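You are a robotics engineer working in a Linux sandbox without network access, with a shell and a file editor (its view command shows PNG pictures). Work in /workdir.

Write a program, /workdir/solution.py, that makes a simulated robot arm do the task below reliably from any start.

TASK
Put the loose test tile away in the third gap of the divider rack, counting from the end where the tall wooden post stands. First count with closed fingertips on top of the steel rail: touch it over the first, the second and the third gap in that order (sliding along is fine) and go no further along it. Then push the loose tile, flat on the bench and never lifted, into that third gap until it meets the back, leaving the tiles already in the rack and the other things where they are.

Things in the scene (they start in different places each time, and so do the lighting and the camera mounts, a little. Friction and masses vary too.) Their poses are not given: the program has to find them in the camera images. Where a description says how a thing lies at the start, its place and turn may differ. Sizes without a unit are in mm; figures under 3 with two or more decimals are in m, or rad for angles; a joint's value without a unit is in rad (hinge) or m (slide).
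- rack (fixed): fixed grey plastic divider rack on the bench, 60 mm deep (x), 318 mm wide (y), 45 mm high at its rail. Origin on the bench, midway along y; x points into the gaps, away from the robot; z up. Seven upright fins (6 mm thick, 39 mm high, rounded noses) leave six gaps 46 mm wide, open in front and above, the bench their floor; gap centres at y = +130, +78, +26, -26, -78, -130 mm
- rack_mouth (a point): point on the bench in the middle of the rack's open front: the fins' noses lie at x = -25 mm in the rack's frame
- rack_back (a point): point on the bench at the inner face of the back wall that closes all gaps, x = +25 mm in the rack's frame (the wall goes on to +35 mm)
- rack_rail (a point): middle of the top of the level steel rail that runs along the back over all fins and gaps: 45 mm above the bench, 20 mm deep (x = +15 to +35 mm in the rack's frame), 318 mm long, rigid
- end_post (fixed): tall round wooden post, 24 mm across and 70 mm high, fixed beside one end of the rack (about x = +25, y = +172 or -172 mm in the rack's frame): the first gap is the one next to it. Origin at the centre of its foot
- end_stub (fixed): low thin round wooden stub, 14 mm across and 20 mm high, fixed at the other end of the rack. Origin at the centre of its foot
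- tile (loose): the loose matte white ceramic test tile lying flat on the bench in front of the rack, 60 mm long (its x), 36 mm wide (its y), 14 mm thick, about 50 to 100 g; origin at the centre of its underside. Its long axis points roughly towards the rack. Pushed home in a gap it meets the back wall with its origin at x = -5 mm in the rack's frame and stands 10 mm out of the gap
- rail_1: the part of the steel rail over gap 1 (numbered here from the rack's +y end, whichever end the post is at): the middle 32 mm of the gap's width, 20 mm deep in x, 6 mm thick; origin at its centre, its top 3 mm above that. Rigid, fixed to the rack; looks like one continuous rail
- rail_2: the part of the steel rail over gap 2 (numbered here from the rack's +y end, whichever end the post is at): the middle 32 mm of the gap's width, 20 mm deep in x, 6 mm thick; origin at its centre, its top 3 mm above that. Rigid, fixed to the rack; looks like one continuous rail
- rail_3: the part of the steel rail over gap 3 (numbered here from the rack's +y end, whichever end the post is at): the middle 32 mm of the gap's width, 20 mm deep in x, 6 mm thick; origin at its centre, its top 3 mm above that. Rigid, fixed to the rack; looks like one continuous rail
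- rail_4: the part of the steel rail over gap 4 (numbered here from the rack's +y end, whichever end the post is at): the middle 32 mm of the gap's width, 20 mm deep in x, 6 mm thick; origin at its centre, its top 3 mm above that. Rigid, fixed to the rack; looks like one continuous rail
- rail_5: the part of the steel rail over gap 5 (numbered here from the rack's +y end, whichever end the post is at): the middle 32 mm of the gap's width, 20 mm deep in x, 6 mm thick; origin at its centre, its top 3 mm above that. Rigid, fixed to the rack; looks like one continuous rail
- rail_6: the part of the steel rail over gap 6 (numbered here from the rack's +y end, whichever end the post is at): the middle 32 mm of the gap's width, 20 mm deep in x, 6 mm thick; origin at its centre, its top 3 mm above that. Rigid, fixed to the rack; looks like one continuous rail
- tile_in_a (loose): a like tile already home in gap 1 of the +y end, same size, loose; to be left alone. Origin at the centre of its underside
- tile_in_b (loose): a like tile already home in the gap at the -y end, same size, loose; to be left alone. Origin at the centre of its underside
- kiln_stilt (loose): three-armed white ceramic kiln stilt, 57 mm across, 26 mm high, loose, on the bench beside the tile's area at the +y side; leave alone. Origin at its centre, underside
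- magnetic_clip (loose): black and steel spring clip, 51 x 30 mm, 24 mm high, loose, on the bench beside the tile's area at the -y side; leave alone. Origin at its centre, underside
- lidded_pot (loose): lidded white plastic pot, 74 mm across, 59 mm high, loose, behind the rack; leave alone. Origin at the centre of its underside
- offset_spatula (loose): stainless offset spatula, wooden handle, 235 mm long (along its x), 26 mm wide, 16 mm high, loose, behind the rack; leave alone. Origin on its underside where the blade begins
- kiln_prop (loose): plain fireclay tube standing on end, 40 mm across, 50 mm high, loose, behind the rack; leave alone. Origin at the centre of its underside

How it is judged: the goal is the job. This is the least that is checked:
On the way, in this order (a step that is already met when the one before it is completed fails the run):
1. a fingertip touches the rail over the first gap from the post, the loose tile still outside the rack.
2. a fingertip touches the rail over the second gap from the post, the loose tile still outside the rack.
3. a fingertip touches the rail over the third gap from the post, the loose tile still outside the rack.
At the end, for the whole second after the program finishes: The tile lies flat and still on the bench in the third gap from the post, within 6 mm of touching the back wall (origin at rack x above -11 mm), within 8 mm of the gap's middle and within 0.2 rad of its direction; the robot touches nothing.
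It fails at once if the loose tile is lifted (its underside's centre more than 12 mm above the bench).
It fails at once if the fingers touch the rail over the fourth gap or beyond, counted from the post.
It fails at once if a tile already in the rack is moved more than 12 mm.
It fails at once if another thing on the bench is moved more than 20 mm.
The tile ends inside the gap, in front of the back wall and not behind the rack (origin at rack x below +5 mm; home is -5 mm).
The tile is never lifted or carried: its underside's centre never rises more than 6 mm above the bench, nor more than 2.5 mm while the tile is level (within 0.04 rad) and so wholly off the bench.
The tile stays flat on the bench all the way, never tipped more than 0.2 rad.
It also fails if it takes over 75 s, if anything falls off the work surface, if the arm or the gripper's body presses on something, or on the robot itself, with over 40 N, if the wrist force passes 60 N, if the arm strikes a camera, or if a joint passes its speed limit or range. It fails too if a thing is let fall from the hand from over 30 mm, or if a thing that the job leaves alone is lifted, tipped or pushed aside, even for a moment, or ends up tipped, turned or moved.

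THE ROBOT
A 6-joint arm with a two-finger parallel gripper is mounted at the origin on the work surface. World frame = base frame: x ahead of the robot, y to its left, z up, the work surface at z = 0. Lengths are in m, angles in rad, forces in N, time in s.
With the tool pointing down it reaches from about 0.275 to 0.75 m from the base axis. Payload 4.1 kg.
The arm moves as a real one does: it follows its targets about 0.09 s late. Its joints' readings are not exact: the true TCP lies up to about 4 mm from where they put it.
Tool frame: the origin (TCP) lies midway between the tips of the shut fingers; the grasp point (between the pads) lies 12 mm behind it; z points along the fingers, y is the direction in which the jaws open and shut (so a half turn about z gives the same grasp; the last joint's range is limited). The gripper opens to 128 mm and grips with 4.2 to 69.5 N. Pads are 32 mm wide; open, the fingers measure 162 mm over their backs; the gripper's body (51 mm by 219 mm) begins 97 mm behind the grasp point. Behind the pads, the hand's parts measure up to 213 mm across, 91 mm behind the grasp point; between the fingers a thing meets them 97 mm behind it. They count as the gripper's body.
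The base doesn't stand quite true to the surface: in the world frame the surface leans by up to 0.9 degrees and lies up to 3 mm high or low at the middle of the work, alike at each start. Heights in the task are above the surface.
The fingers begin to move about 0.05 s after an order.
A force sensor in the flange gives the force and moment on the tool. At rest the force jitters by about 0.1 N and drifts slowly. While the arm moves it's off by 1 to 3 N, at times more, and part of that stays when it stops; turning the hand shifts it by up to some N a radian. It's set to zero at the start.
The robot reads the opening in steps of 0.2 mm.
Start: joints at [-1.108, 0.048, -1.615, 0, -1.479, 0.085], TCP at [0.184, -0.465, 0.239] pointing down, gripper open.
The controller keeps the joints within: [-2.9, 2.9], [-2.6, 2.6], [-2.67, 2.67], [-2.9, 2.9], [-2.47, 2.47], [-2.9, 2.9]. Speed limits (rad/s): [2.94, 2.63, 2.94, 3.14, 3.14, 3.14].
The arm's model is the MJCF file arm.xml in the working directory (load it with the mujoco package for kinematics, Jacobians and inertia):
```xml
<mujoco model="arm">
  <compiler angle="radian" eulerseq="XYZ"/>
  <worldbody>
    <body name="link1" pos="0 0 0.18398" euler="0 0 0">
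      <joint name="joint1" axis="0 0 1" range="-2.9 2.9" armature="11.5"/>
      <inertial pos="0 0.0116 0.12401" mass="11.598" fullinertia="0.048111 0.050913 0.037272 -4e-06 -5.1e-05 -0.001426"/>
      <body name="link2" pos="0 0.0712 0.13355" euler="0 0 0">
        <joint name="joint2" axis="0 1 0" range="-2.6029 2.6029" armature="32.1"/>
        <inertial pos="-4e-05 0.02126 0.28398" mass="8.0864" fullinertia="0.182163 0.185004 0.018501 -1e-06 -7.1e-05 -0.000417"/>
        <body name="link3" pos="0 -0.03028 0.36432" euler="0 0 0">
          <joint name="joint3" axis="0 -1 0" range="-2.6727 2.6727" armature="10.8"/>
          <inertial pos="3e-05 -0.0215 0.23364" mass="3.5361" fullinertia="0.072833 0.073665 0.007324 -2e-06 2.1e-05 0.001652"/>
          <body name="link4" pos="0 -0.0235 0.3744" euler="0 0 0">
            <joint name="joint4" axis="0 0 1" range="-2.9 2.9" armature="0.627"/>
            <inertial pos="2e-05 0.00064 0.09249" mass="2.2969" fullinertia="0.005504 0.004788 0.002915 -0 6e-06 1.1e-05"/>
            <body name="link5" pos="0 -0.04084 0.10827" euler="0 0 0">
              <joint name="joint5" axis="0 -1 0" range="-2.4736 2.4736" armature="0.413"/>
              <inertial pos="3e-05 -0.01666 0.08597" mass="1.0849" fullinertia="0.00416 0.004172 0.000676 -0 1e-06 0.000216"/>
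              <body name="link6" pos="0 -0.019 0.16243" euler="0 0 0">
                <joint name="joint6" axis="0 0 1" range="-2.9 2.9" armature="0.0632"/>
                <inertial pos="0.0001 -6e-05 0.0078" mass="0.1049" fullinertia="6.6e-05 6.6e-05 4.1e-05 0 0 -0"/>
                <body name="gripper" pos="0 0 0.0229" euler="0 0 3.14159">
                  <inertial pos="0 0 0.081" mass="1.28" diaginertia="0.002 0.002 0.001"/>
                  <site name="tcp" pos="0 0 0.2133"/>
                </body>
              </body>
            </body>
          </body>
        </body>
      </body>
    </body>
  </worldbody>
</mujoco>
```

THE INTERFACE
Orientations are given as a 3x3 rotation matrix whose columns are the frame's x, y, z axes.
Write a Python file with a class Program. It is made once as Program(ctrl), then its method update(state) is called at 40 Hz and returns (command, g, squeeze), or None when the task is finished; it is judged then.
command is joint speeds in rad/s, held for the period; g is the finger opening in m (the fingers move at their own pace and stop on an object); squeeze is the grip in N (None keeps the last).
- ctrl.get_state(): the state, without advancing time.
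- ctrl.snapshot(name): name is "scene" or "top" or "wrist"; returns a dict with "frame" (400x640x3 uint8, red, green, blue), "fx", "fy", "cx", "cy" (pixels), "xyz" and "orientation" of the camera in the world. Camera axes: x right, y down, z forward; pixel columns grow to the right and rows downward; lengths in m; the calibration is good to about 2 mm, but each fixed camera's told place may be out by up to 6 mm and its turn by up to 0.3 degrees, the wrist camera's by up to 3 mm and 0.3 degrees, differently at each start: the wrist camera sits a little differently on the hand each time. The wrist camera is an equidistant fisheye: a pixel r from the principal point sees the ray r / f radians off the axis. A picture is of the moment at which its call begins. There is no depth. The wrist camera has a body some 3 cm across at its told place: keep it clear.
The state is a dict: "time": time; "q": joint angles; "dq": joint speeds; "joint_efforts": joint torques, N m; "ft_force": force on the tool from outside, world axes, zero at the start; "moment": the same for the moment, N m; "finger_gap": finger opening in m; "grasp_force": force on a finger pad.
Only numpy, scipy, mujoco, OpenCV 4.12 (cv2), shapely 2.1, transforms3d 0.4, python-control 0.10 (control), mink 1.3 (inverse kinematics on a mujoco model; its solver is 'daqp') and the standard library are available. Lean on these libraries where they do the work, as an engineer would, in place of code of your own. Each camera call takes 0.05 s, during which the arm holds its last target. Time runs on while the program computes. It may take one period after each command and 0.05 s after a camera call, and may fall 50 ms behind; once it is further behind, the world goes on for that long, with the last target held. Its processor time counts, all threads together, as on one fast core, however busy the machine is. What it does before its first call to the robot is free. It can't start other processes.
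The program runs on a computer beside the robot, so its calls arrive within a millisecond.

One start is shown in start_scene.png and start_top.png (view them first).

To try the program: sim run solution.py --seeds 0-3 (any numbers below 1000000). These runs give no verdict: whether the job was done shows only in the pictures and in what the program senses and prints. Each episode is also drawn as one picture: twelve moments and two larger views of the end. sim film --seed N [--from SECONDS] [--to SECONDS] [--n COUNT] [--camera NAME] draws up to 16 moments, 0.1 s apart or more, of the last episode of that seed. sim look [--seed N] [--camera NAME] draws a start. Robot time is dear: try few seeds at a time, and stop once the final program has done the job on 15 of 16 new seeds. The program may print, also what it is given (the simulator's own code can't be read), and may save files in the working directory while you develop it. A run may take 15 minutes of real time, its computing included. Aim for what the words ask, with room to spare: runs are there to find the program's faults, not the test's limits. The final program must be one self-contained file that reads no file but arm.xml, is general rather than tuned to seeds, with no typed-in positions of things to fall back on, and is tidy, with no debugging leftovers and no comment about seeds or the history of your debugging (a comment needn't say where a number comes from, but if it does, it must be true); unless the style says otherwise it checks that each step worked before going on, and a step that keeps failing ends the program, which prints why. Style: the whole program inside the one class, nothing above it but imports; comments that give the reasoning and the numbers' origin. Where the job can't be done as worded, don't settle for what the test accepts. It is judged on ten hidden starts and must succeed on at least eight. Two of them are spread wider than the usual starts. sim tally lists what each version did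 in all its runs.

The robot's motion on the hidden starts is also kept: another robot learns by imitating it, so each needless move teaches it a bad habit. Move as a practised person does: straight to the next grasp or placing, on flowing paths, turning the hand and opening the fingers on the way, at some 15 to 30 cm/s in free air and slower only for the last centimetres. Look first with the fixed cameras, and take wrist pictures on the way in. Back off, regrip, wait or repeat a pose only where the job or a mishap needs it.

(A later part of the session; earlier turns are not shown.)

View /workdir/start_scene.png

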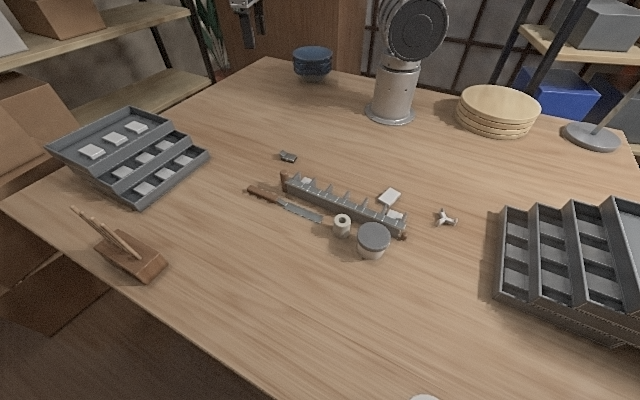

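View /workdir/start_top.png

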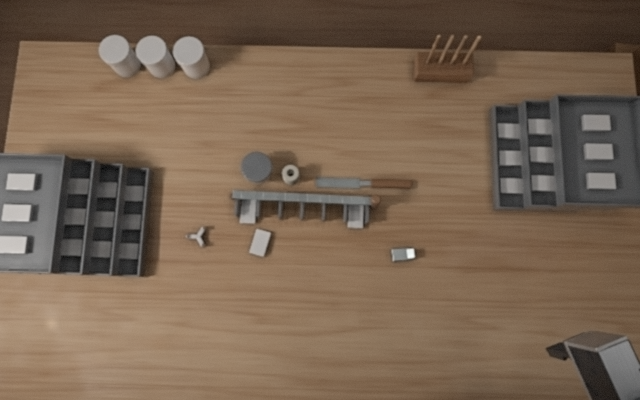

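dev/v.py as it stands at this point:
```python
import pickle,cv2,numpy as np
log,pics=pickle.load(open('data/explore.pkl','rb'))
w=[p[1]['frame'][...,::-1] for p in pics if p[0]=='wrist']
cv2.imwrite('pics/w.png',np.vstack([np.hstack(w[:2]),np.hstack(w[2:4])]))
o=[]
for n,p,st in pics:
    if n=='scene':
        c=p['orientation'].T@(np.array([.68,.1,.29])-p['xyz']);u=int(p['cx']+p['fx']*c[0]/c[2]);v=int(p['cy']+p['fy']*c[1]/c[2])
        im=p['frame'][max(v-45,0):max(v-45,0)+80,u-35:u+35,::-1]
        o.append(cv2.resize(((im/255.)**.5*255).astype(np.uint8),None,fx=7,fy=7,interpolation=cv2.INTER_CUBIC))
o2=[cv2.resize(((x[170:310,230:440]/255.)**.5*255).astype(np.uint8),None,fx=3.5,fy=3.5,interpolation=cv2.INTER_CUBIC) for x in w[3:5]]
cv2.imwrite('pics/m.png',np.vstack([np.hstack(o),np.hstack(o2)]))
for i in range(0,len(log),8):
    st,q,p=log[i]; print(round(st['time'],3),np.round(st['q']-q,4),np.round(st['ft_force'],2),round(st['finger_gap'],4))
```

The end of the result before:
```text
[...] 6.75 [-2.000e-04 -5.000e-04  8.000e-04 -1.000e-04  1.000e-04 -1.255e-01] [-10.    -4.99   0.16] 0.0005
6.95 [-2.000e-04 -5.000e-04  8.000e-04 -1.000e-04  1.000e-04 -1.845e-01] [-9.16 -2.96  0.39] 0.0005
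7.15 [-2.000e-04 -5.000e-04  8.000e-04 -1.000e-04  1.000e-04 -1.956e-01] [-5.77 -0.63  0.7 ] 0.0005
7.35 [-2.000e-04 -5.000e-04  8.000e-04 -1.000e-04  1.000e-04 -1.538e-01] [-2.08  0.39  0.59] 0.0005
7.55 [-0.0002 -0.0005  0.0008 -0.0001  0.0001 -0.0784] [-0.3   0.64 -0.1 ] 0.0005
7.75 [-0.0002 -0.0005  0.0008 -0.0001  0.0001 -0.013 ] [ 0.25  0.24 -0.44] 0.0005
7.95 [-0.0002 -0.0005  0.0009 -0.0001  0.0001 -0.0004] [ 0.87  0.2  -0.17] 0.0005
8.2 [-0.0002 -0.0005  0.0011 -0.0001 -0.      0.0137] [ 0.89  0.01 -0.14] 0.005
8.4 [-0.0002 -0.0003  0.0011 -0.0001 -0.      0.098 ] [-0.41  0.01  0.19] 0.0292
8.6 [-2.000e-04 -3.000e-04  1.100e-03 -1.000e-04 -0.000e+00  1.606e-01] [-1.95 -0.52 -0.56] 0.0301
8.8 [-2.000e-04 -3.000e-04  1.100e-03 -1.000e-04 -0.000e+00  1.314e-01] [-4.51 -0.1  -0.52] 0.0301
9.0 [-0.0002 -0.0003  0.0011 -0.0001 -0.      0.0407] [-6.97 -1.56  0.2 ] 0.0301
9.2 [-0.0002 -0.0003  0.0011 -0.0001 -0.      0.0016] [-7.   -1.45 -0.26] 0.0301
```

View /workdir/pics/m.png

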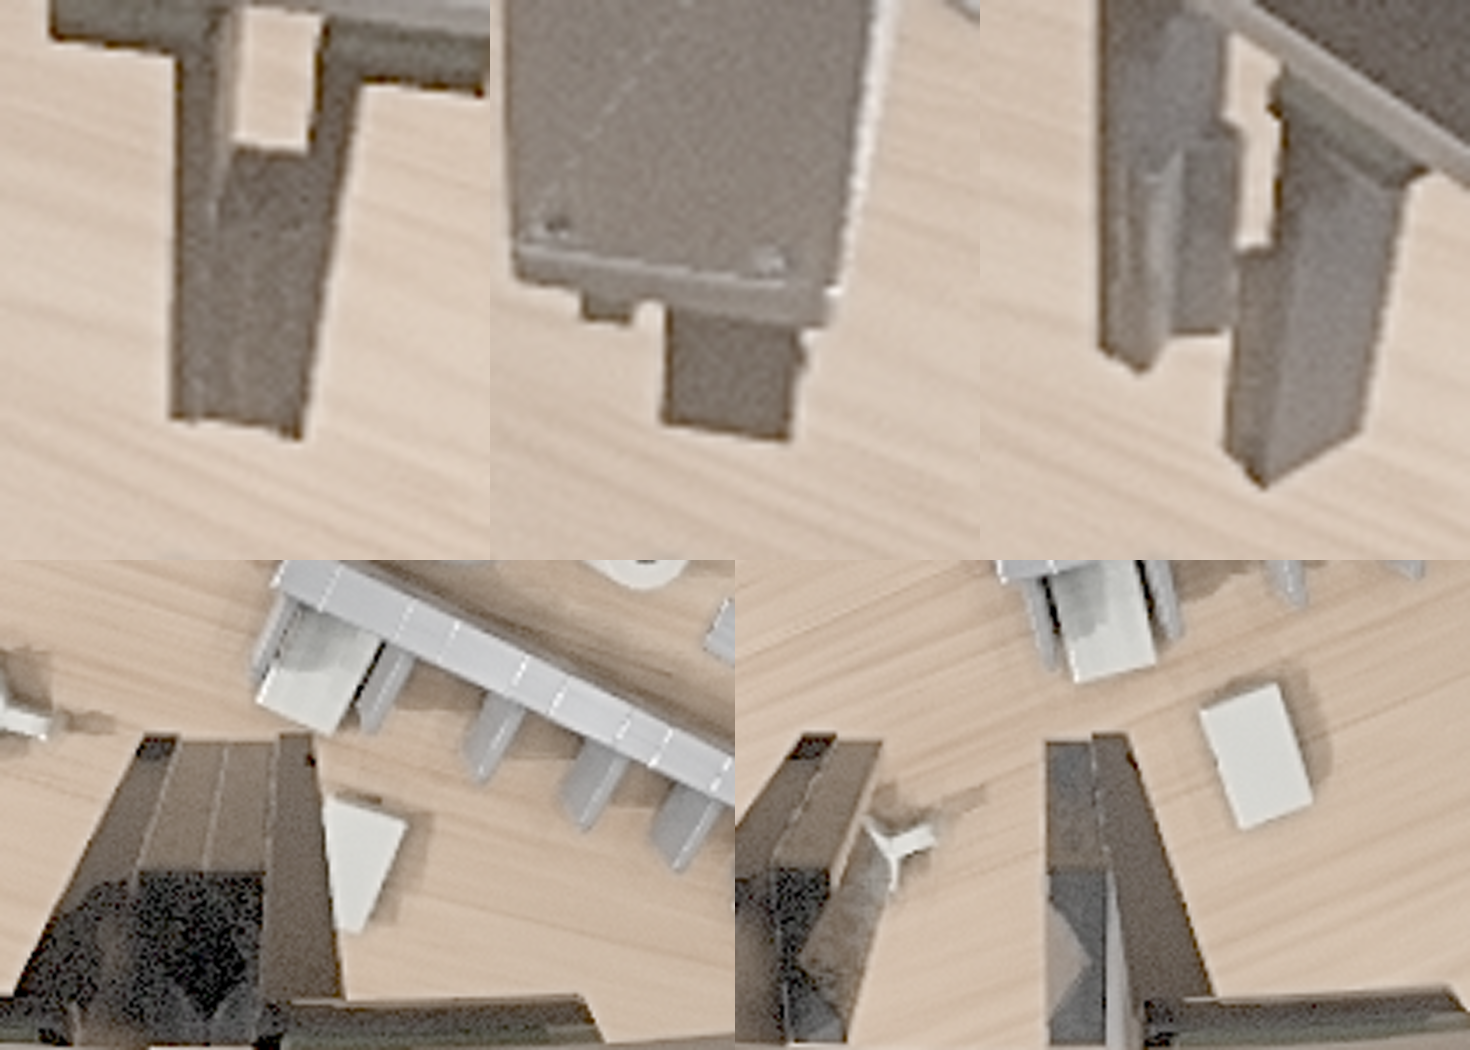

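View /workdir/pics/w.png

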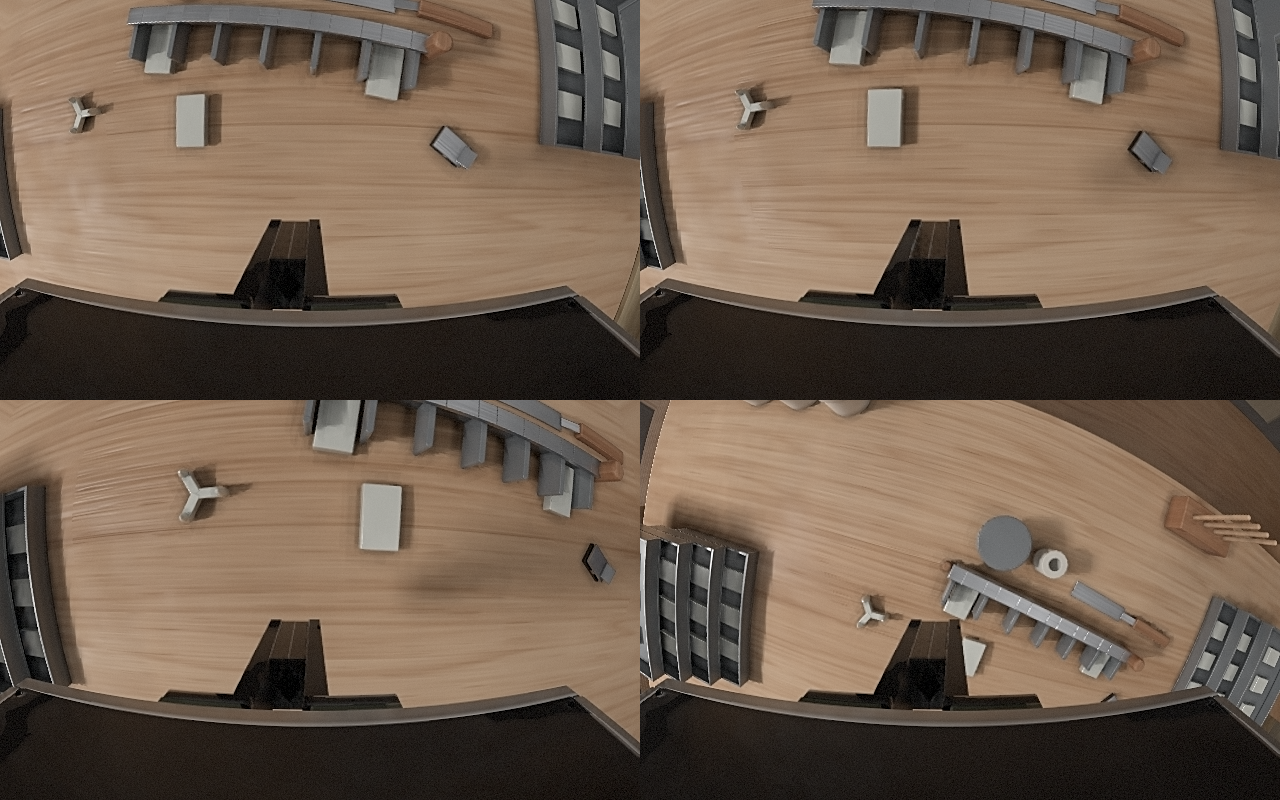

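```bash
cd /workdir; cat > dev/fing.py <<'E'
import pickle,glob,cv2,numpy as np
fs=sorted(glob.glob('data/cap_*.pkl'))
t=np.array([0.07640698,0.01551542,-0.1926783]);R=np.array([[6.22e-04,-9.69020222e-01,-2.46980609e-01],[1,6.197e-04,8.78e-05],[6.8e-05,-2.46980615e-01,9.69020418e-01]])
def pr(P,w):
    c=(np.array(P)-t)@R; r=np.hypot(c[:,0],c[:,1]); a=np.arctan2(r,c[:,2])/r
    return np.c_[w['cx']+w['fx']*a*c[:,0],w['cy']+w['fy']*a*c[:,1]]
rows=[]
for f in fs:
    w=pickle.load(open(f,'rb'))['wrist']; r=[]
    for s,u0 in((-1,150),(1,375)):
        im=cv2.resize(((w['frame'][200:270,u0:u0+70,::-1]/255.)**.6*255).astype(np.uint8),None,fx=6,fy=6,interpolation=cv2.INTER_CUBIC)
        g=.0643
        P=pr([[.016,s*(g+.016),-.03],[.016,s*(g+.016),0],[.016,s*g,0],[-.016,s*g,0],[-.016,s*g,-.03]],w)
        cv2.polylines(im,[np.int32((P-[u0,200]+.5)*6)],False,(0,255,0),1); r.append(im)
    rows.append(np.hstack(r))
cv2.imwrite('pics/m.png',np.vstack([np.hstack(rows[i:i+2]) for i in range(0,8,2)]))
E
python dev/fing.py
```

View /workdir/pics/m.png

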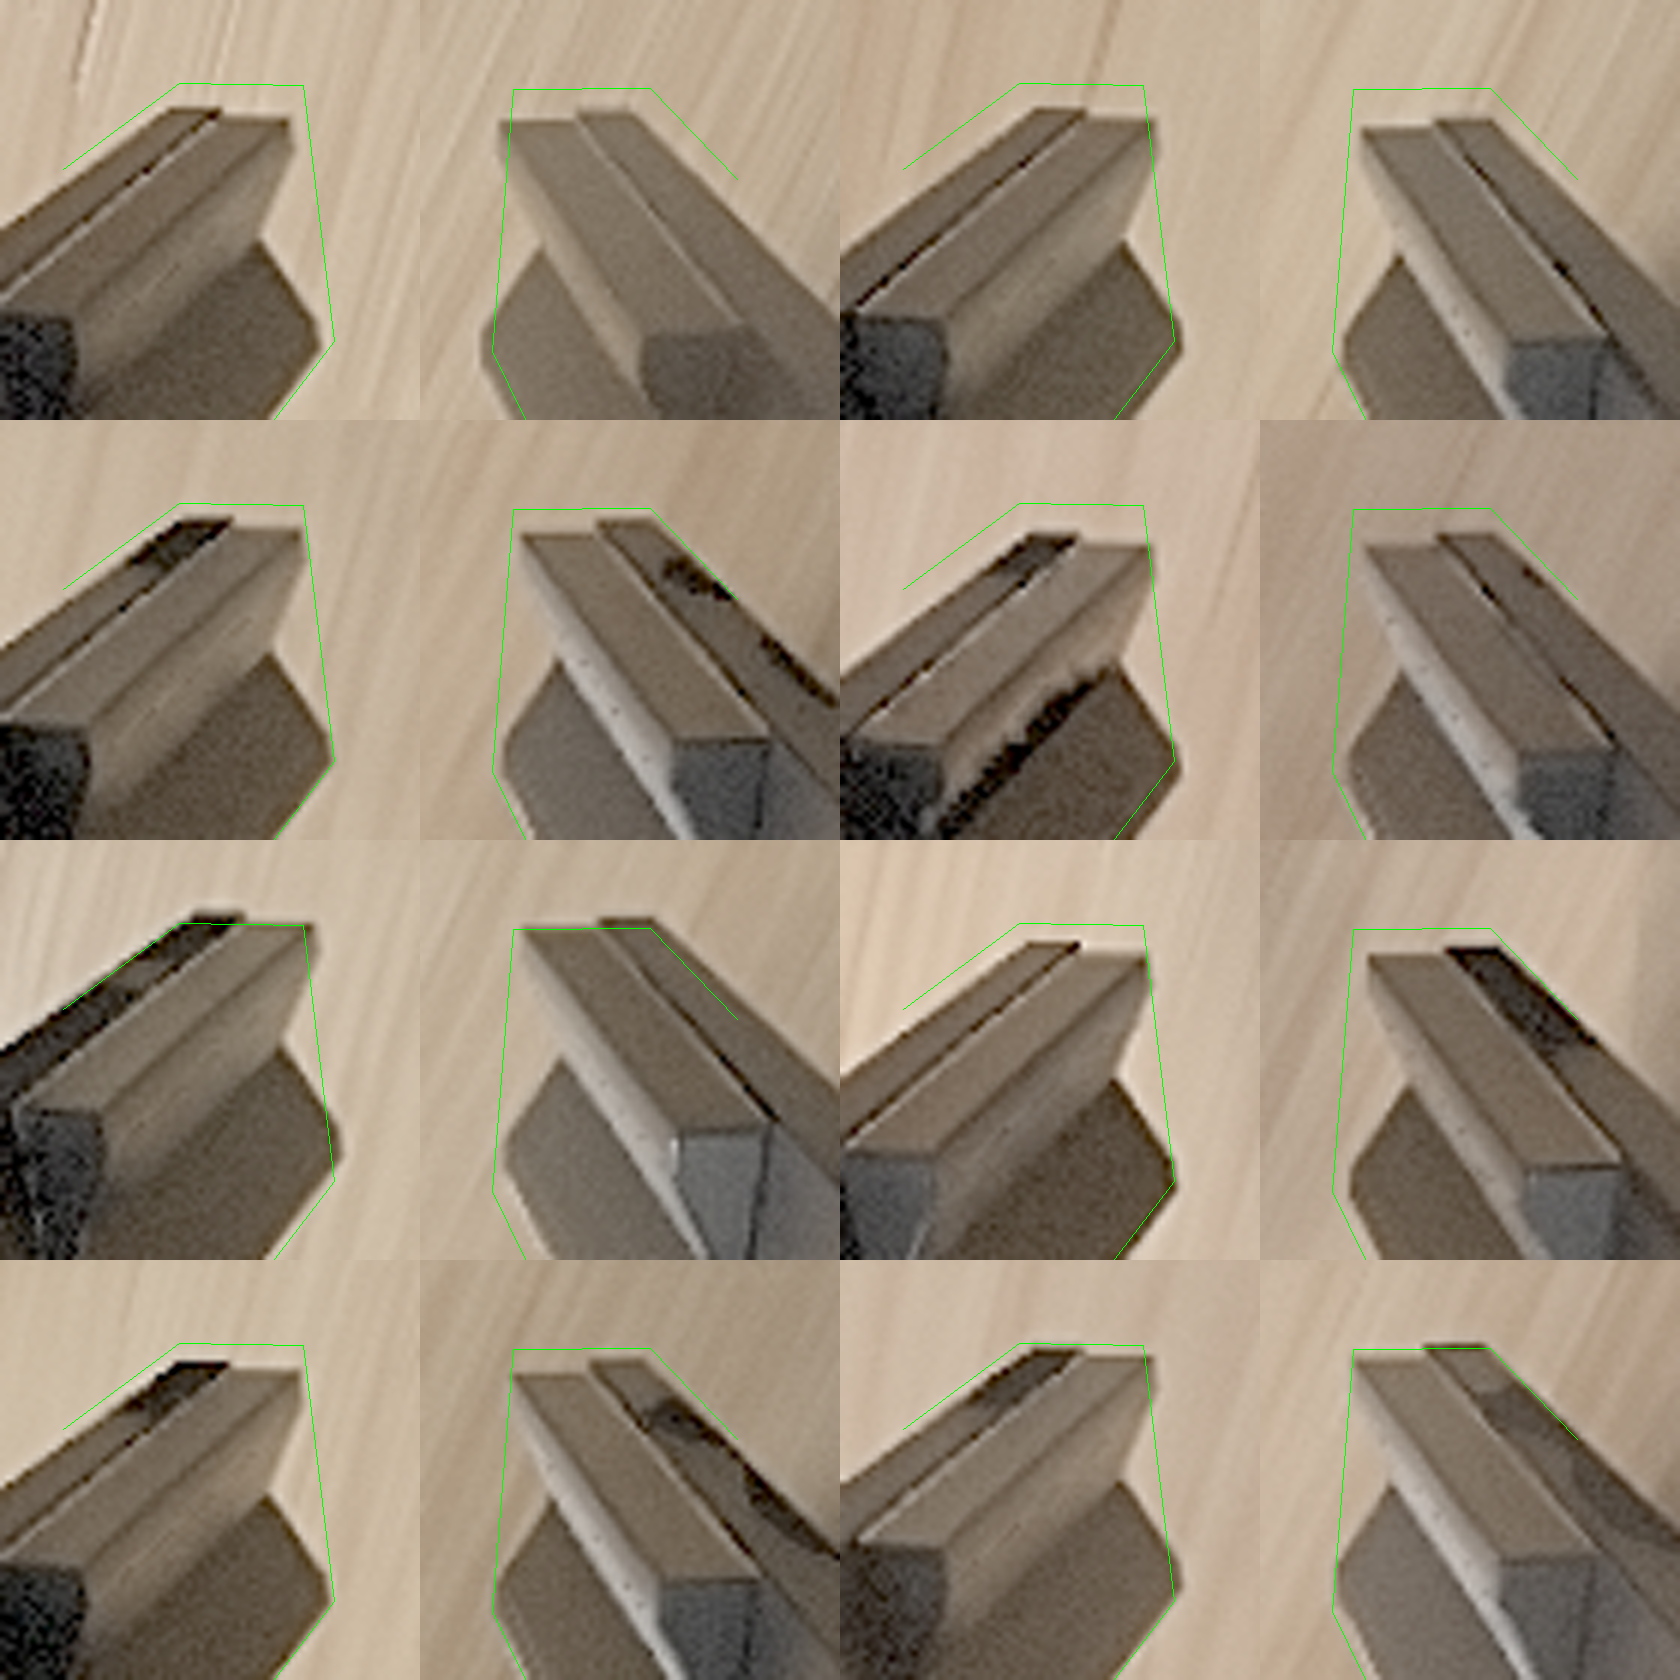

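```bash
cd /workdir; cat > solution.py <<'E'
from collections import deque

import cv2
import mink
import mujoco
import numpy as np
from scipy.ndimage import gaussian_filter1d, map_coordinates
from scipy.optimize import least_squares, lsq_linear
from scipy.spatial.transform import Rotation


class Program:
    """Count three gaps along the rail, then push the loose tile into the third.

    The shut fingertips form a flat-sided block about 30 mm square. A flat side
    holds the tile on a line, so the tile keeps the hand's heading and can be
    steered: first from the side until it is in line with the gap, then from
    behind. The tile is never gripped.

    Poses of things are (x, y, z, roll, pitch, yaw), the rack's in the world and
    the tile's in the rack's frame. A hand pose is (x, y, z, yaw), pointing down.
    """

    DT = 0.025

    # Sizes from the task description. A box is (lowest corner, highest corner).
    GAP_Y = (0.130, 0.078, 0.026)       # gaps 1, 2 and 3, on the post's side
    NOSE_X, HOME_X, RAIL_Z = -0.025, -0.005, 0.045
    POST_X, POST_Y, POST_HEIGHT = 0.025, 0.172, 0.070
    TILE_HALF = np.array([0.030, 0.018])
    TILE = np.array([[(-0.030, -0.018, 0), (0.030, 0.018, 0.014)]])
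    RACK = np.array([[(0.015, -0.159, 0.039), (0.035, 0.159, 0.045)],       # rail
                     [(0.025, -0.159, 0), (0.035, 0.159, 0.039)]]           # back wall
                    + [[(-0.024, 0.052 * i - 0.003, 0), (0.025, 0.052 * i + 0.003, 0.039)]
                       for i in range(-3, 4)])      # fins, 1 mm short for the rounding
    # Room for the racked tiles and for a post at either end: these hide the outline.
    FITTINGS = np.array([[(-0.039, y - 0.024, 0), (0.025, y + 0.024, 0.015)] for y in (-0.130, 0.130)]
                        + [[(0.011, y - 0.013, 0), (0.039, y + 0.013, 0.072)] for y in (-0.172, 0.172)])
    # Room for the shut fingers and for the gripper's body, in the tool frame.
    HAND = np.array([[(-0.019, -0.022, -0.110), (0.019, 0.022, 0.002)],
                     [(-0.030, -0.115, -0.190), (0.030, 0.115, -0.098)]])

    # Half size of the shut fingertips along the tool's x and y, measured in wrist pictures.
    TIP_HALF = np.array([0.0150, 0.0155])

    # ------------------------------------------------------------------ geometry

    @staticmethod
    def frame(pose):
        """4x4 matrix of (x, y, z, roll, pitch, yaw)."""
        matrix = np.eye(4)
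        matrix[:3, :3] = Rotation.from_euler("xyz", pose[3:]).as_matrix()
        matrix[:3, 3] = pose[:3]
        return matrix

    @staticmethod
    def apply(matrix, points):
        return np.asarray(points) @ matrix[:3, :3].T + matrix[:3, 3]

    @staticmethod
    def project(view, points):
        """Pixels (column, row) of points given in the world."""
        p = (points - view["xyz"]) @ view["orientation"]
        if view["fisheye"]:
            off_axis = np.hypot(p[..., 0], p[..., 1]) + 1e-12
            scale = np.arctan2(off_axis, p[..., 2]) / off_axis
        else:
            scale = 1 / p[..., 2]
        return p[..., :2] * scale[..., None] * (view["fx"], view["fy"]) + (view["cx"], view["cy"])

    @staticmethod
    def sample(image, pixels):
        return map_coordinates(image, [pixels[..., 1], pixels[..., 0]], order=1, mode="nearest")

    def covered(self, eye, points, matrix, boxes):
        """Whether the line of sight through each point meets any of the boxes (slab test)."""
        inverse = np.linalg.inv(matrix)
        origin = self.apply(inverse, eye)
        rays = self.apply(inverse, points) - origin + 1e-12
        t = (boxes - origin) / rays[:, None, None, :]
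        enter, leave = t.min(axis=2).max(axis=2), t.max(axis=2).min(axis=2)
        return ((enter < leave) & (leave > 0)).any(axis=1)

    # -------------------------------------------------------------------- vision

    def look(self, name):
        """A picture, with its brightness and its redness. The wooden bench is red in light and
        in shadow alike and the rack and tiles are not, so redness outlines them cleanly."""
        view = dict(self.ctrl.snapshot(name), fisheye=name == "wrist")
        red, green, blue = cv2.split(view["frame"].astype(np.float32))
        view["light"] = red + green + blue + 10
        view["red"] = (red - blue) / view["light"]
        view["wood"] = float(np.median(view["red"][40:280:4, 120:520:4]))
        view["hiders"] = []
        if name == "wrist":
            view["tool"] = self.tool_frame(self.ctrl.get_state()["q"])
            view["tool"], view["hiders"] = view["tool"], [(view["tool"], self.HAND)]
            view["xyz"] = view["xyz"] + view["tool"][:3, :3] @ self.camera_shift
        return view

    def outline(self, view, matrix, boxes, hiders, spacing):
        """Points on the boxes' visible outline, and the same points moved 1.5 mm outwards."""
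        points, along = [], []
        for low, high in boxes:
            for axis in range(3):
                count = int((high[axis] - low[axis]) / spacing)
                steps = low[axis] + (np.arange(count) + 0.5) / max(count, 1) * (high[axis] - low[axis])
                j, k = (axis + 1) % 3, (axis + 2) % 3
                for u in (low[j], high[j]):
                    for v in (low[k], high[k]):
                        edge = np.empty((count, 3))
                        edge[:, axis], edge[:, j], edge[:, k] = steps, u, v
                        points.append(edge)
                        along.append(np.tile(matrix[:3, axis], (count, 1)))
        points, eye = self.apply(matrix, np.vstack(points)), view["xyz"]
        side = np.cross(np.vstack(along), points - eye)
        side /= np.linalg.norm(side, axis=1, keepdims=True)
        left, right = (self.covered(eye, points + s * 1e-4 * side, matrix, boxes) for s in (1, -1))
        points, out = points[left != right], np.where(left[:, None], -side, side)[left != right]
        clear = ~self.covered(eye, points + 0.004 * out, matrix, boxes)
        for hider in hiders + view["hiders"]:
            clear &= ~self.covered(eye, points, *hider) & ~self.covered(eye, points + 0.003 * out, *hider)
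        return points[clear], points[clear] + 0.0015 * out[clear]

    def fit_edges(self, view, image, points, outside, place, pose, spread, reach, contrast):
        """Adjust `pose` until the points lie on edges where `image` rises outwards.

        place(pose) is the thing's frame in the world; spread is how far each number of the pose
        may plausibly be out (0 holds it); reach is the search range in pixels. Returns the pose
        and the number of points that ended within a pixel of an edge."""
        pixels = self.project(view, points)
        normals = self.project(view, outside) - pixels
        normals /= np.linalg.norm(normals, axis=1, keepdims=True)
        offsets = np.arange(-reach - 1, reach + 1.1, 0.25)
        profiles = self.sample(image, pixels[:, None] + offsets[:, None] * normals[:, None])
        rise = gaussian_filter1d(profiles, 4, axis=1, order=1) * 4      # per pixel, blurred by one
        best = rise.argmax(axis=1)
        found = ((rise.max(axis=1) > contrast) & (np.abs(offsets[best]) <= reach)
                 & (pixels > reach).all(axis=1) & (pixels < np.array(image.shape[::-1]) - reach).all(axis=1))
        if found.sum() < 8:
            return pose, 0
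        normals, edges = normals[found], (pixels + offsets[best, None] * normals)[found]
        local = self.apply(np.linalg.inv(place(pose)), points[found])
        moves = np.diag(spread)[np.flatnonzero(spread)]

        def misfit(x):
            seen = self.project(view, self.apply(place(pose + x @ moves), local))
            return ((seen - edges) * normals).sum(axis=1)

        # The changes are small, so the misfit is linear in them; the soft loss discounts
        # edges of other things, and the extra rows keep ill-seen numbers where they were.
        start = misfit(np.zeros(len(moves)))
        slope = np.column_stack([(misfit(0.1 * e) - start) / 0.1 for e in np.eye(len(moves))])
        jacobian, constant = np.vstack([slope, 0.7 * np.eye(len(moves))]), np.r_[start, np.zeros(len(moves))]
        x = least_squares(lambda x: jacobian @ x + constant, np.zeros(len(moves)), lambda x: jacobian.copy(),
                          loss="soft_l1", f_scale=0.5, max_nfev=15).x
        return pose + x @ moves, int((np.abs(misfit(x)) < 1).sum())

    def fit_boxes(self, view, boxes, hiders, place, pose, spread, reaches, spacing):
        """Fit grey boxes against the wood. Returns the pose and the share of the outline confirmed."""
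        for reach in reaches:
            points, outside = self.outline(view, place(pose), boxes, hiders, spacing)
            pose, hits = self.fit_edges(view, view["red"], points, outside, place, pose, spread,
                                        reach, 0.08 * view["wood"])
        return pose, hits / max(len(points), 20)

    def fit_rack(self, view, pose, spread, reaches):
        return self.fit_boxes(view, self.RACK, [(self.frame(pose), self.FITTINGS)], self.frame,
                              pose, spread, reaches, 0.008)

    def fit_tile(self, view, rack, pose, reaches):
        rack = self.frame(rack)
        return self.fit_boxes(view, self.TILE, [(rack, self.RACK)], lambda p: rack @ self.frame(p),
                              pose, np.array([0.01, 0.01, 0, 0, 0, 0.2]), reaches, 0.003)

    def search(self, image, cell, rectangles, turns):
        """Best (x, y, turn) of a shape, given as (low, high, weight) rectangles, in a map whose
        first axis is x; x and y count from the map's first cell."""
        radius = max(np.hypot(*corner) for low, high, _ in rectangles for corner in (low, high))
        half = int(radius / cell) + 1
        gx, gy = np.mgrid[-half:half + 1, -half:half + 1] * cell
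        best = (-np.inf,)
        for turn in turns:
            x, y = gx * np.cos(turn) + gy * np.sin(turn), gy * np.cos(turn) - gx * np.sin(turn)
            shape = np.zeros(x.shape, np.float32)
            for low, high, weight in rectangles:
                shape[(x > low[0]) & (x < high[0]) & (y > low[1]) & (y < high[1])] = weight
            shape[shape < 0] *= shape[shape > 0].sum() / -shape[shape < 0].sum()
            _, score, _, (column, row) = cv2.minMaxLoc(cv2.filter2D(image, -1, shape / shape[shape > 0].sum()))
            best = max(best, (score, row * cell, column * cell, turn))
        return best[1:]

    def plan_view(self, view, matrix, low, high, z, cell):
        """Maps of greyness (0 wood, 1 grey or white) and brightness on a level of `matrix`."""
        gx, gy = np.mgrid[low[0]:high[0]:cell, low[1]:high[1]:cell]
        pixels = self.project(view, self.apply(matrix, np.dstack([gx, gy, np.full_like(gx, z)])))
        grey = np.clip((0.85 - self.sample(view["red"], pixels) / view["wood"]) / 0.4, 0, 1)
        return grey, self.sample(view["light"], pixels)

    def find_rack(self, top):
        """Search the arm's reach for a grey comb: the rail and two filled end gaps, wood between."""
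        low, high, cell = (0.25, -0.45), (0.85, 0.45), 0.005
        grey, _ = self.plan_view(top, np.eye(4), low, high, 0.03, cell)
        comb = [((-0.050, -0.175), (0.047, 0.175), -1), ((0.015, -0.159), (0.037, 0.159), 1),
                ((-0.032, -0.159), (0.020, -0.101), 1), ((-0.032, 0.101), (0.020, 0.159), 1)]
        x, y, turn = self.search(grey, cell, comb, np.arange(-0.8, 0.81, 0.05))
        pose = np.array([low[0] + x, low[1] + y, 0, 0, 0, turn])
        return self.fit_rack(top, pose, np.array([0.01, 0.01, 0, 0, 0, 0.05]), (4, 2))

    def find_tile(self, view, rack):
        """Search the bench in front of the rack for a bright, colourless patch of the tile's size."""
        low, high, cell = (-0.26, -0.26), (-0.036, 0.26), 0.003
        grey, light = self.plan_view(view, self.frame(rack), low, high, 0.014, cell)
        white = grey * np.minimum(light / np.median(light), 1.3)
        patch = [(-self.TILE_HALF - 0.008, self.TILE_HALF + 0.008, -1), (-self.TILE_HALF, self.TILE_HALF, 1)]
        x, y, turn = self.search(np.pad(white, ((0, 15), (0, 0))), cell, patch, np.arange(-0.9, 0.91, 0.15))
        return self.fit_tile(view, rack, np.array([low[0] + x, low[1] + y, 0, 0, 0, turn]),
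                             (8, 3) if view["fisheye"] else (3, 2))

    def post_evidence(self, view, rack):
        """Above 0 if the post is at the rack's +y end. The post is redder than the bench, and
        only the post fills the space from well above the 20 mm stub up to its own top."""
        column = np.mgrid[-0.006:0.007:0.003, -0.006:0.007:0.003, 0.045:self.POST_HEIGHT:0.005].reshape(3, -1).T
        redness = [np.median(self.sample(view["red"], self.project(view, self.apply(
            self.frame(rack), column + (self.POST_X, side * self.POST_Y, 0))))) for side in (1, -1)]
        return (redness[0] - redness[1]) / view["wood"]

    def tool_frame(self, q):
        self.sensed.update(q)
        return self.sensed.get_transform_frame_to_world("tcp", "site").as_matrix()

    def __init__(self, ctrl):
        model = mujoco.MjModel.from_xml_path("arm.xml")
        self.sensed = mink.Configuration(model)
        self.ctrl = ctrl
        self.camera_shift = np.zeros(3)
E
cat > dev/off.py <<'E'
import sys,pickle,glob,time,cv2,numpy as np
sys.path.insert(0,'.'); from solution import Program
np.set_printoptions(precision=4,suppress=True,linewidth=160)
cv2.setNumThreads(1)
class C:
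    def snapshot(s,n): return s.d[n]
    def get_state(s): return s.d['state']
def draw(P,v,rack,tile,z=3):
    im=cv2.resize(v['frame'][...,::-1],None,fx=z,fy=z,interpolation=cv2.INTER_CUBIC)
    R=P.frame(rack)
    for M,b,h,sp in((R,P.RACK,[(R,P.FITTINGS)],.008),(R@P.frame(tile),P.TILE,[(R,P.RACK)],.003)):
        for p in P.project(v,P.outline(v,M,b,h,sp)[0]): cv2.circle(im,tuple(int(x) for x in (p+.5)*z),1,(0,255,0),-1)
    return im
if __name__=='__main__':
    c=C();P=Program(c);ims=[]
    for f in sorted(glob.glob('data/cap_*.pkl')):
        c.d=pickle.load(open(f,'rb')); t=time.time()
        top=P.look('top');sc=P.look('scene'); r,q=P.find_rack(top); t1=time.time(); tl,q2=P.find_tile(top,r)
        print(r[[0,1,5]],round(q,2),tl[[0,1,5]],round(q2,2),np.array([P.post_evidence(top,r),P.post_evidence(sc,r),top['wood'],t1-t,time.time()-t1]))
    log,pics=pickle.load(open('data/explore.pkl','rb'))
    for n,p,st in pics:
        c.d={n:p,'state':st}
        if n=='top':
            v=P.look(n); r,_=P.find_rack(v); tl,_=P.find_tile(v,r); print(r,tl); ims.append(draw(P,v,r,tl,4)[500:1300,700:1980])
        if n=='wrist':
            t=time.time();v=P.look(n); r2,q=P.fit_rack(v,r,np.array([.01,.01,.005,.01,.01,.02]),(10,3));t1=time.time(); t2,q2=P.fit_tile(v,r2,tl,(6,3))
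            print(r2,round(q,2),t2[[0,1,5]],round(q2,2),round(t1-t,3),round(time.time()-t1,3)); ims.append(draw(P,v,r2,t2,2))
    cv2.imwrite('pics/m.png',np.vstack([np.hstack(ims[:2]),np.hstack(ims[3:5])]))
E
OMP_NUM_THREADS=1 python dev/off.py
```

View /workdir/pics/m.png

```text
[ 0.6363 -0.0039  0.1265] 0.82 [-0.0841 -0.0373 -0.0971] 0.99 [0.3066 0.4264 0.1495 0.0538 0.015 ]
[ 0.5743 -0.0131 -0.1255] 0.85 [-0.0887 -0.0161 -0.0503] 1.0 [0.2989 0.6375 0.1592 0.0504 0.0142]
[0.6432 0.0481 0.0225] 0.83 [-0.0831 -0.0166  0.1116] 0.93 [0.1969 0.3306 0.1458 0.0485 0.0139]
[ 0.6508 -0.0606 -0.1498] 0.87 [-0.0913  0.0777  0.1175] 1.0 [-0.1679 -0.7333  0.1531  0.047   0.0137]
[ 0.5657 -0.0116 -0.0747] 0.79 [-0.0873 -0.0158  0.2089] 0.99 [0.3129 0.4703 0.1331 0.0468 0.0138]
[ 0.5132  0.0718 -0.0339] 0.81 [-0.0801 -0.109   0.1545] 0.94 [0.1008 0.0948 0.1505 0.0469 0.0139]
[ 0.6445 -0.0665 -0.0825] 0.86 [-0.0866 -0.0549 -0.0123] 0.99 [-0.2347 -0.9442  0.1568  0.0475  0.0138]
[ 0.5581 -0.008  -0.1329] 0.84 [-0.0836 -0.0158  0.2506] 0.96 [-0.2104 -0.5008  0.1555  0.0478  0.0144]
[ 0.6508 -0.0606  0.      0.      0.     -0.1502] [-0.0914  0.0777  0.      0.      0.      0.1202]
[ 0.6428 -0.0635 -0.0059  0.008  -0.0349 -0.1498] 0.76 [-0.0932  0.0805  0.0992] 0.87 0.017 0.003
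[ 0.6436 -0.0641 -0.0058  0.0223 -0.0431 -0.1541] 0.67 [-0.0942  0.0794  0.104 ] 0.96 0.014 0.003
[ 0.6424 -0.0645 -0.0058  0.0148  0.0427 -0.1379] 0.6 [-0.0929  0.0798  0.0905] 0.79 0.013 0.003
[ 0.6393 -0.0655 -0.0089 -0.0016  0.0194 -0.1525] 0.87 [-0.0944  0.0789  0.0803] 1.0 0.013 0.003
[ 0.6395 -0.062  -0.0058  0.0143  0.0347 -0.1471] 0.76 [-0.0913  0.0787  0.1152] 0.73 0.013 0.003
```

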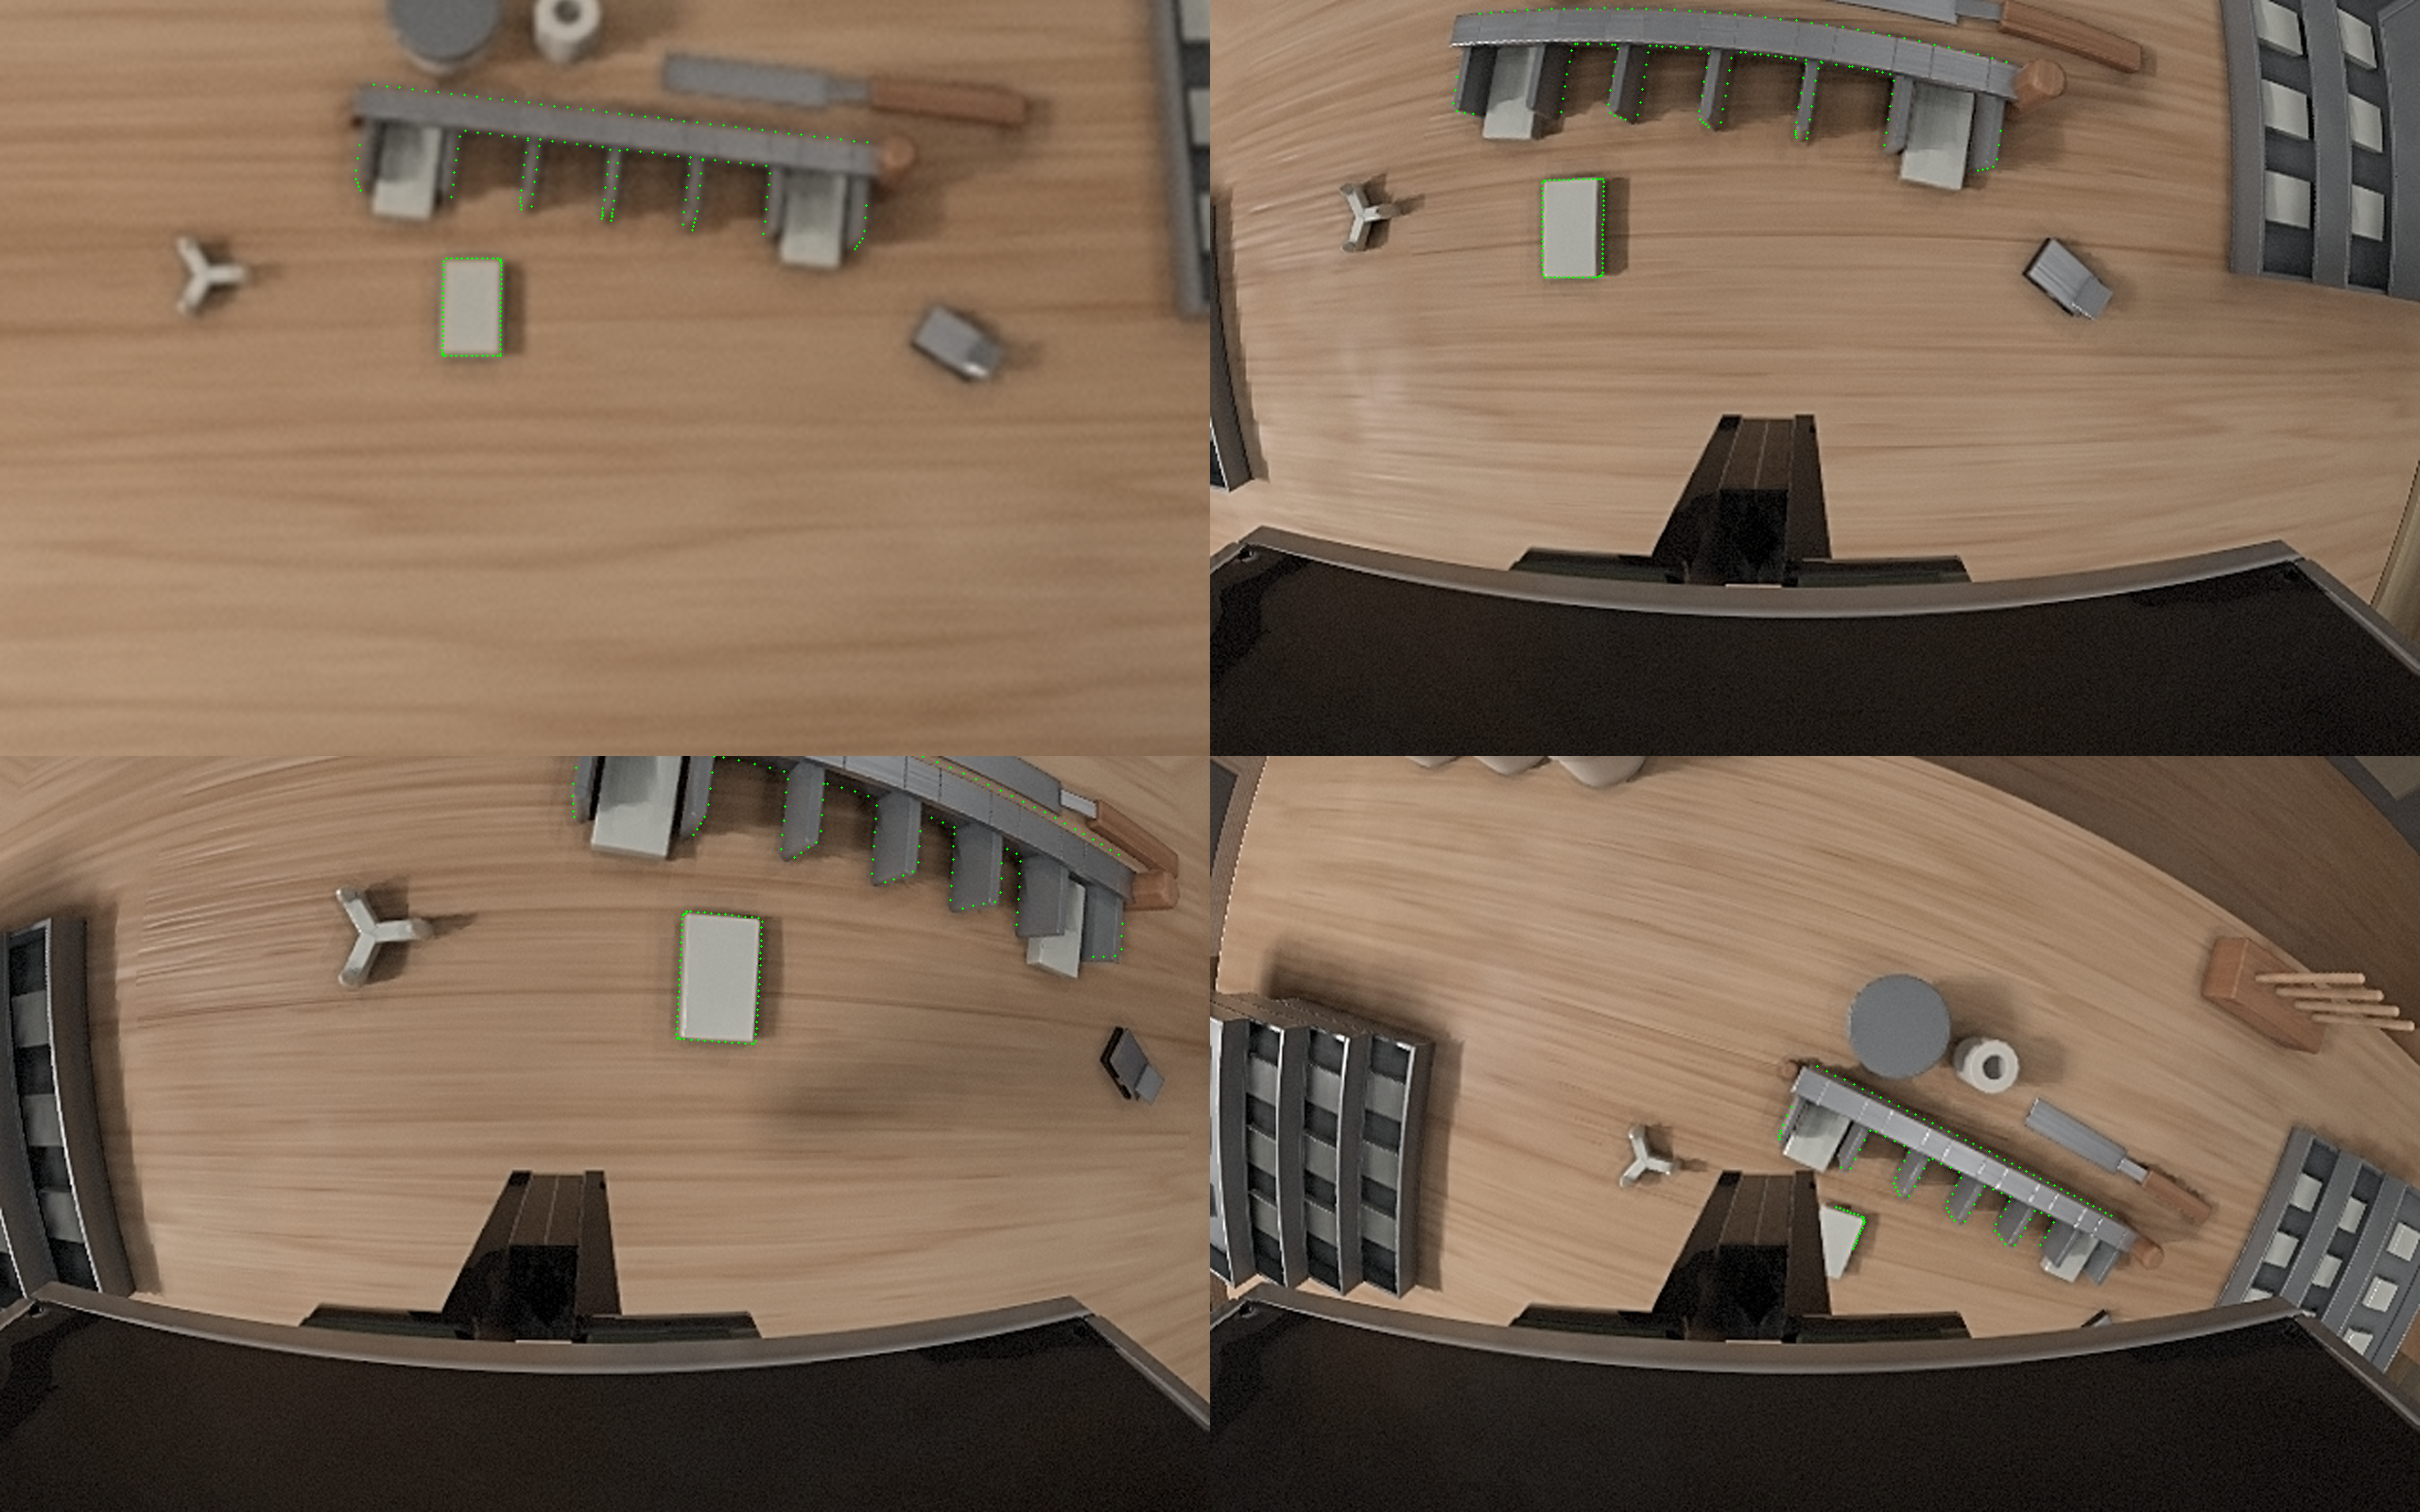

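```bash
cd /workdir; cat > dev/t2.py <<'E'
import sys; sys.path.insert(0,'dev')
from off import *
c=C();P=Program(c);ims=[]
for f in sorted(glob.glob('data/cap_*.pkl')):
    c.d=pickle.load(open(f,'rb'))
    top=P.look('top');sc=P.look('scene'); r,q=P.find_rack(top)
    r2,q2=P.fit_rack(sc,r,np.array([.01,.01,0,0,0,.02]),(7,3))
    out=[]
    for v,rr in((top,r),(sc,r2)):
        fr=v['frame'].astype(float); rg=(fr[...,0]-fr[...,1])/v['light']; w=np.median(rg[40:280:4,120:520:4])
        col=np.mgrid[-0.008:0.009:0.002,-0.008:0.009:0.002,0.04:0.07:0.005].reshape(3,-1).T
        for im,ww in((v['red'],v['wood']),(rg,w)):
            out+=[np.percentile(P.sample(im,P.project(v,P.apply(P.frame(rr),col+(.025,s*.172,0)))),75)/ww for s in(1,-1)]
    print(np.round(out,2),(r2-r)[[0,1,5]],round(q2,2))
log,pics=pickle.load(open('data/explore.pkl','rb'))
for mode in ('red','lin'):
  for n,p,st in pics:
    c.d={n:p,'state':st}
    if n=='top':
        v=P.look(n); r,_=P.find_rack(v); tl,_=P.find_tile(v,r); print(r,tl)
    if n=='wrist':
        v=P.look(n); sp=np.array([.01,.01,.005,.002,0,.02]); r2,q=P.fit_rack(v,r,sp,(10,3)); t2,q2=P.fit_tile(v,r2,tl,(6,3))
        if mode=='lin':
            fr=v['frame'].astype(float); v['red']=(fr[...,0]-fr[...,2])/np.median(v['light'][40:280,120:520])*1.5
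            r2,q=P.fit_rack(v,r2,sp,(2,)); t2,q2=P.fit_tile(v,r2,t2,(2,))
        print(r2,round(q,2),t2[[0,1,5]],round(q2,2),round(r2[5]+t2[5],3))
E
OMP_NUM_THREADS=1 python dev/t2.py
```

```text
[1.32 0.94 1.67 0.92 1.45 0.94 1.92 0.92] [ 0.0084 -0.0096  0.0062] 0.62
[1.34 1.15 1.57 1.18 1.64 1.06 2.01 1.09] [-0.0091  0.0024 -0.0028] 0.34
[1.32 1.15 1.65 1.22 1.49 1.01 1.83 1.02] [-0.0024  0.0034 -0.0023] 0.41
[1.07 1.25 1.09 1.38 0.79 1.46 0.85 1.66] [-0.0103 -0.0036  0.0025] 0.57
[1.36 1.03 1.71 1.04 1.43 0.92 1.86 0.9 ] [ 0.0021 -0.0034 -0.0075] 0.47
[1.22 1.18 1.34 1.28 1.74 1.09 2.01 1.12] [ 0.0035  0.0008 -0.0373] 0.4
[0.96 1.23 0.95 1.49 0.96 1.35 1.   1.61] [-0.0007  0.0029 -0.0221] 0.41
[1.04 1.28 1.07 1.5  0.9  1.29 0.97 1.51] [-0.0018 -0.0014 -0.0181] 0.39
[ 0.6508 -0.0606  0.      0.      0.     -0.1502] [-0.0914  0.0777  0.      0.      0.      0.1202]
[ 0.642  -0.0633 -0.0059  0.004   0.     -0.1503] 0.74 [-0.0927  0.0792  0.113 ] 0.87 -0.037
[ 0.6426 -0.0639 -0.0059  0.0183  0.     -0.157 ] 0.63 [-0.0939  0.0783  0.1181] 0.94 -0.039
[ 0.6427 -0.0647 -0.0067  0.0107  0.     -0.133 ] 0.57 [-0.0922  0.0795  0.0978] 1.0 -0.035
[ 0.6395 -0.0657 -0.0092 -0.0002  0.     -0.1541] 0.87 [-0.0952  0.0782  0.0906] 1.0 -0.063
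[ 0.6401 -0.0628 -0.0078  0.0012  0.     -0.1499] 0.78 [-0.094   0.0783  0.1149] 0.9 -0.035
[ 0.6508 -0.0606  0.      0.      0.     -0.1502] [-0.0914  0.0777  0.      0.      0.      0.1202]
[ 0.6421 -0.0636 -0.0064  0.0046  0.     -0.1495] 0.74 [-0.0926  0.0791  0.1144] 0.73 -0.035
[ 0.6422 -0.0639 -0.0068  0.0181  0.     -0.1513] 0.53 [-0.0932  0.0791  0.1195] 1.0 -0.032
[ 0.6423 -0.065  -0.0073  0.0112  0.     -0.1448] 0.71 [-0.0924  0.0786  0.1057] 1.0 -0.039
[ 0.6379 -0.0661 -0.0109  0.0001  0.     -0.1535] 0.81 [-0.0941  0.0778  0.1122] 1.0 -0.041
[ 0.6387 -0.0635 -0.0095  0.0016  0.     -0.149 ] 0.82 [-0.0931  0.0789  0.1185] 1.0 -0.03
```

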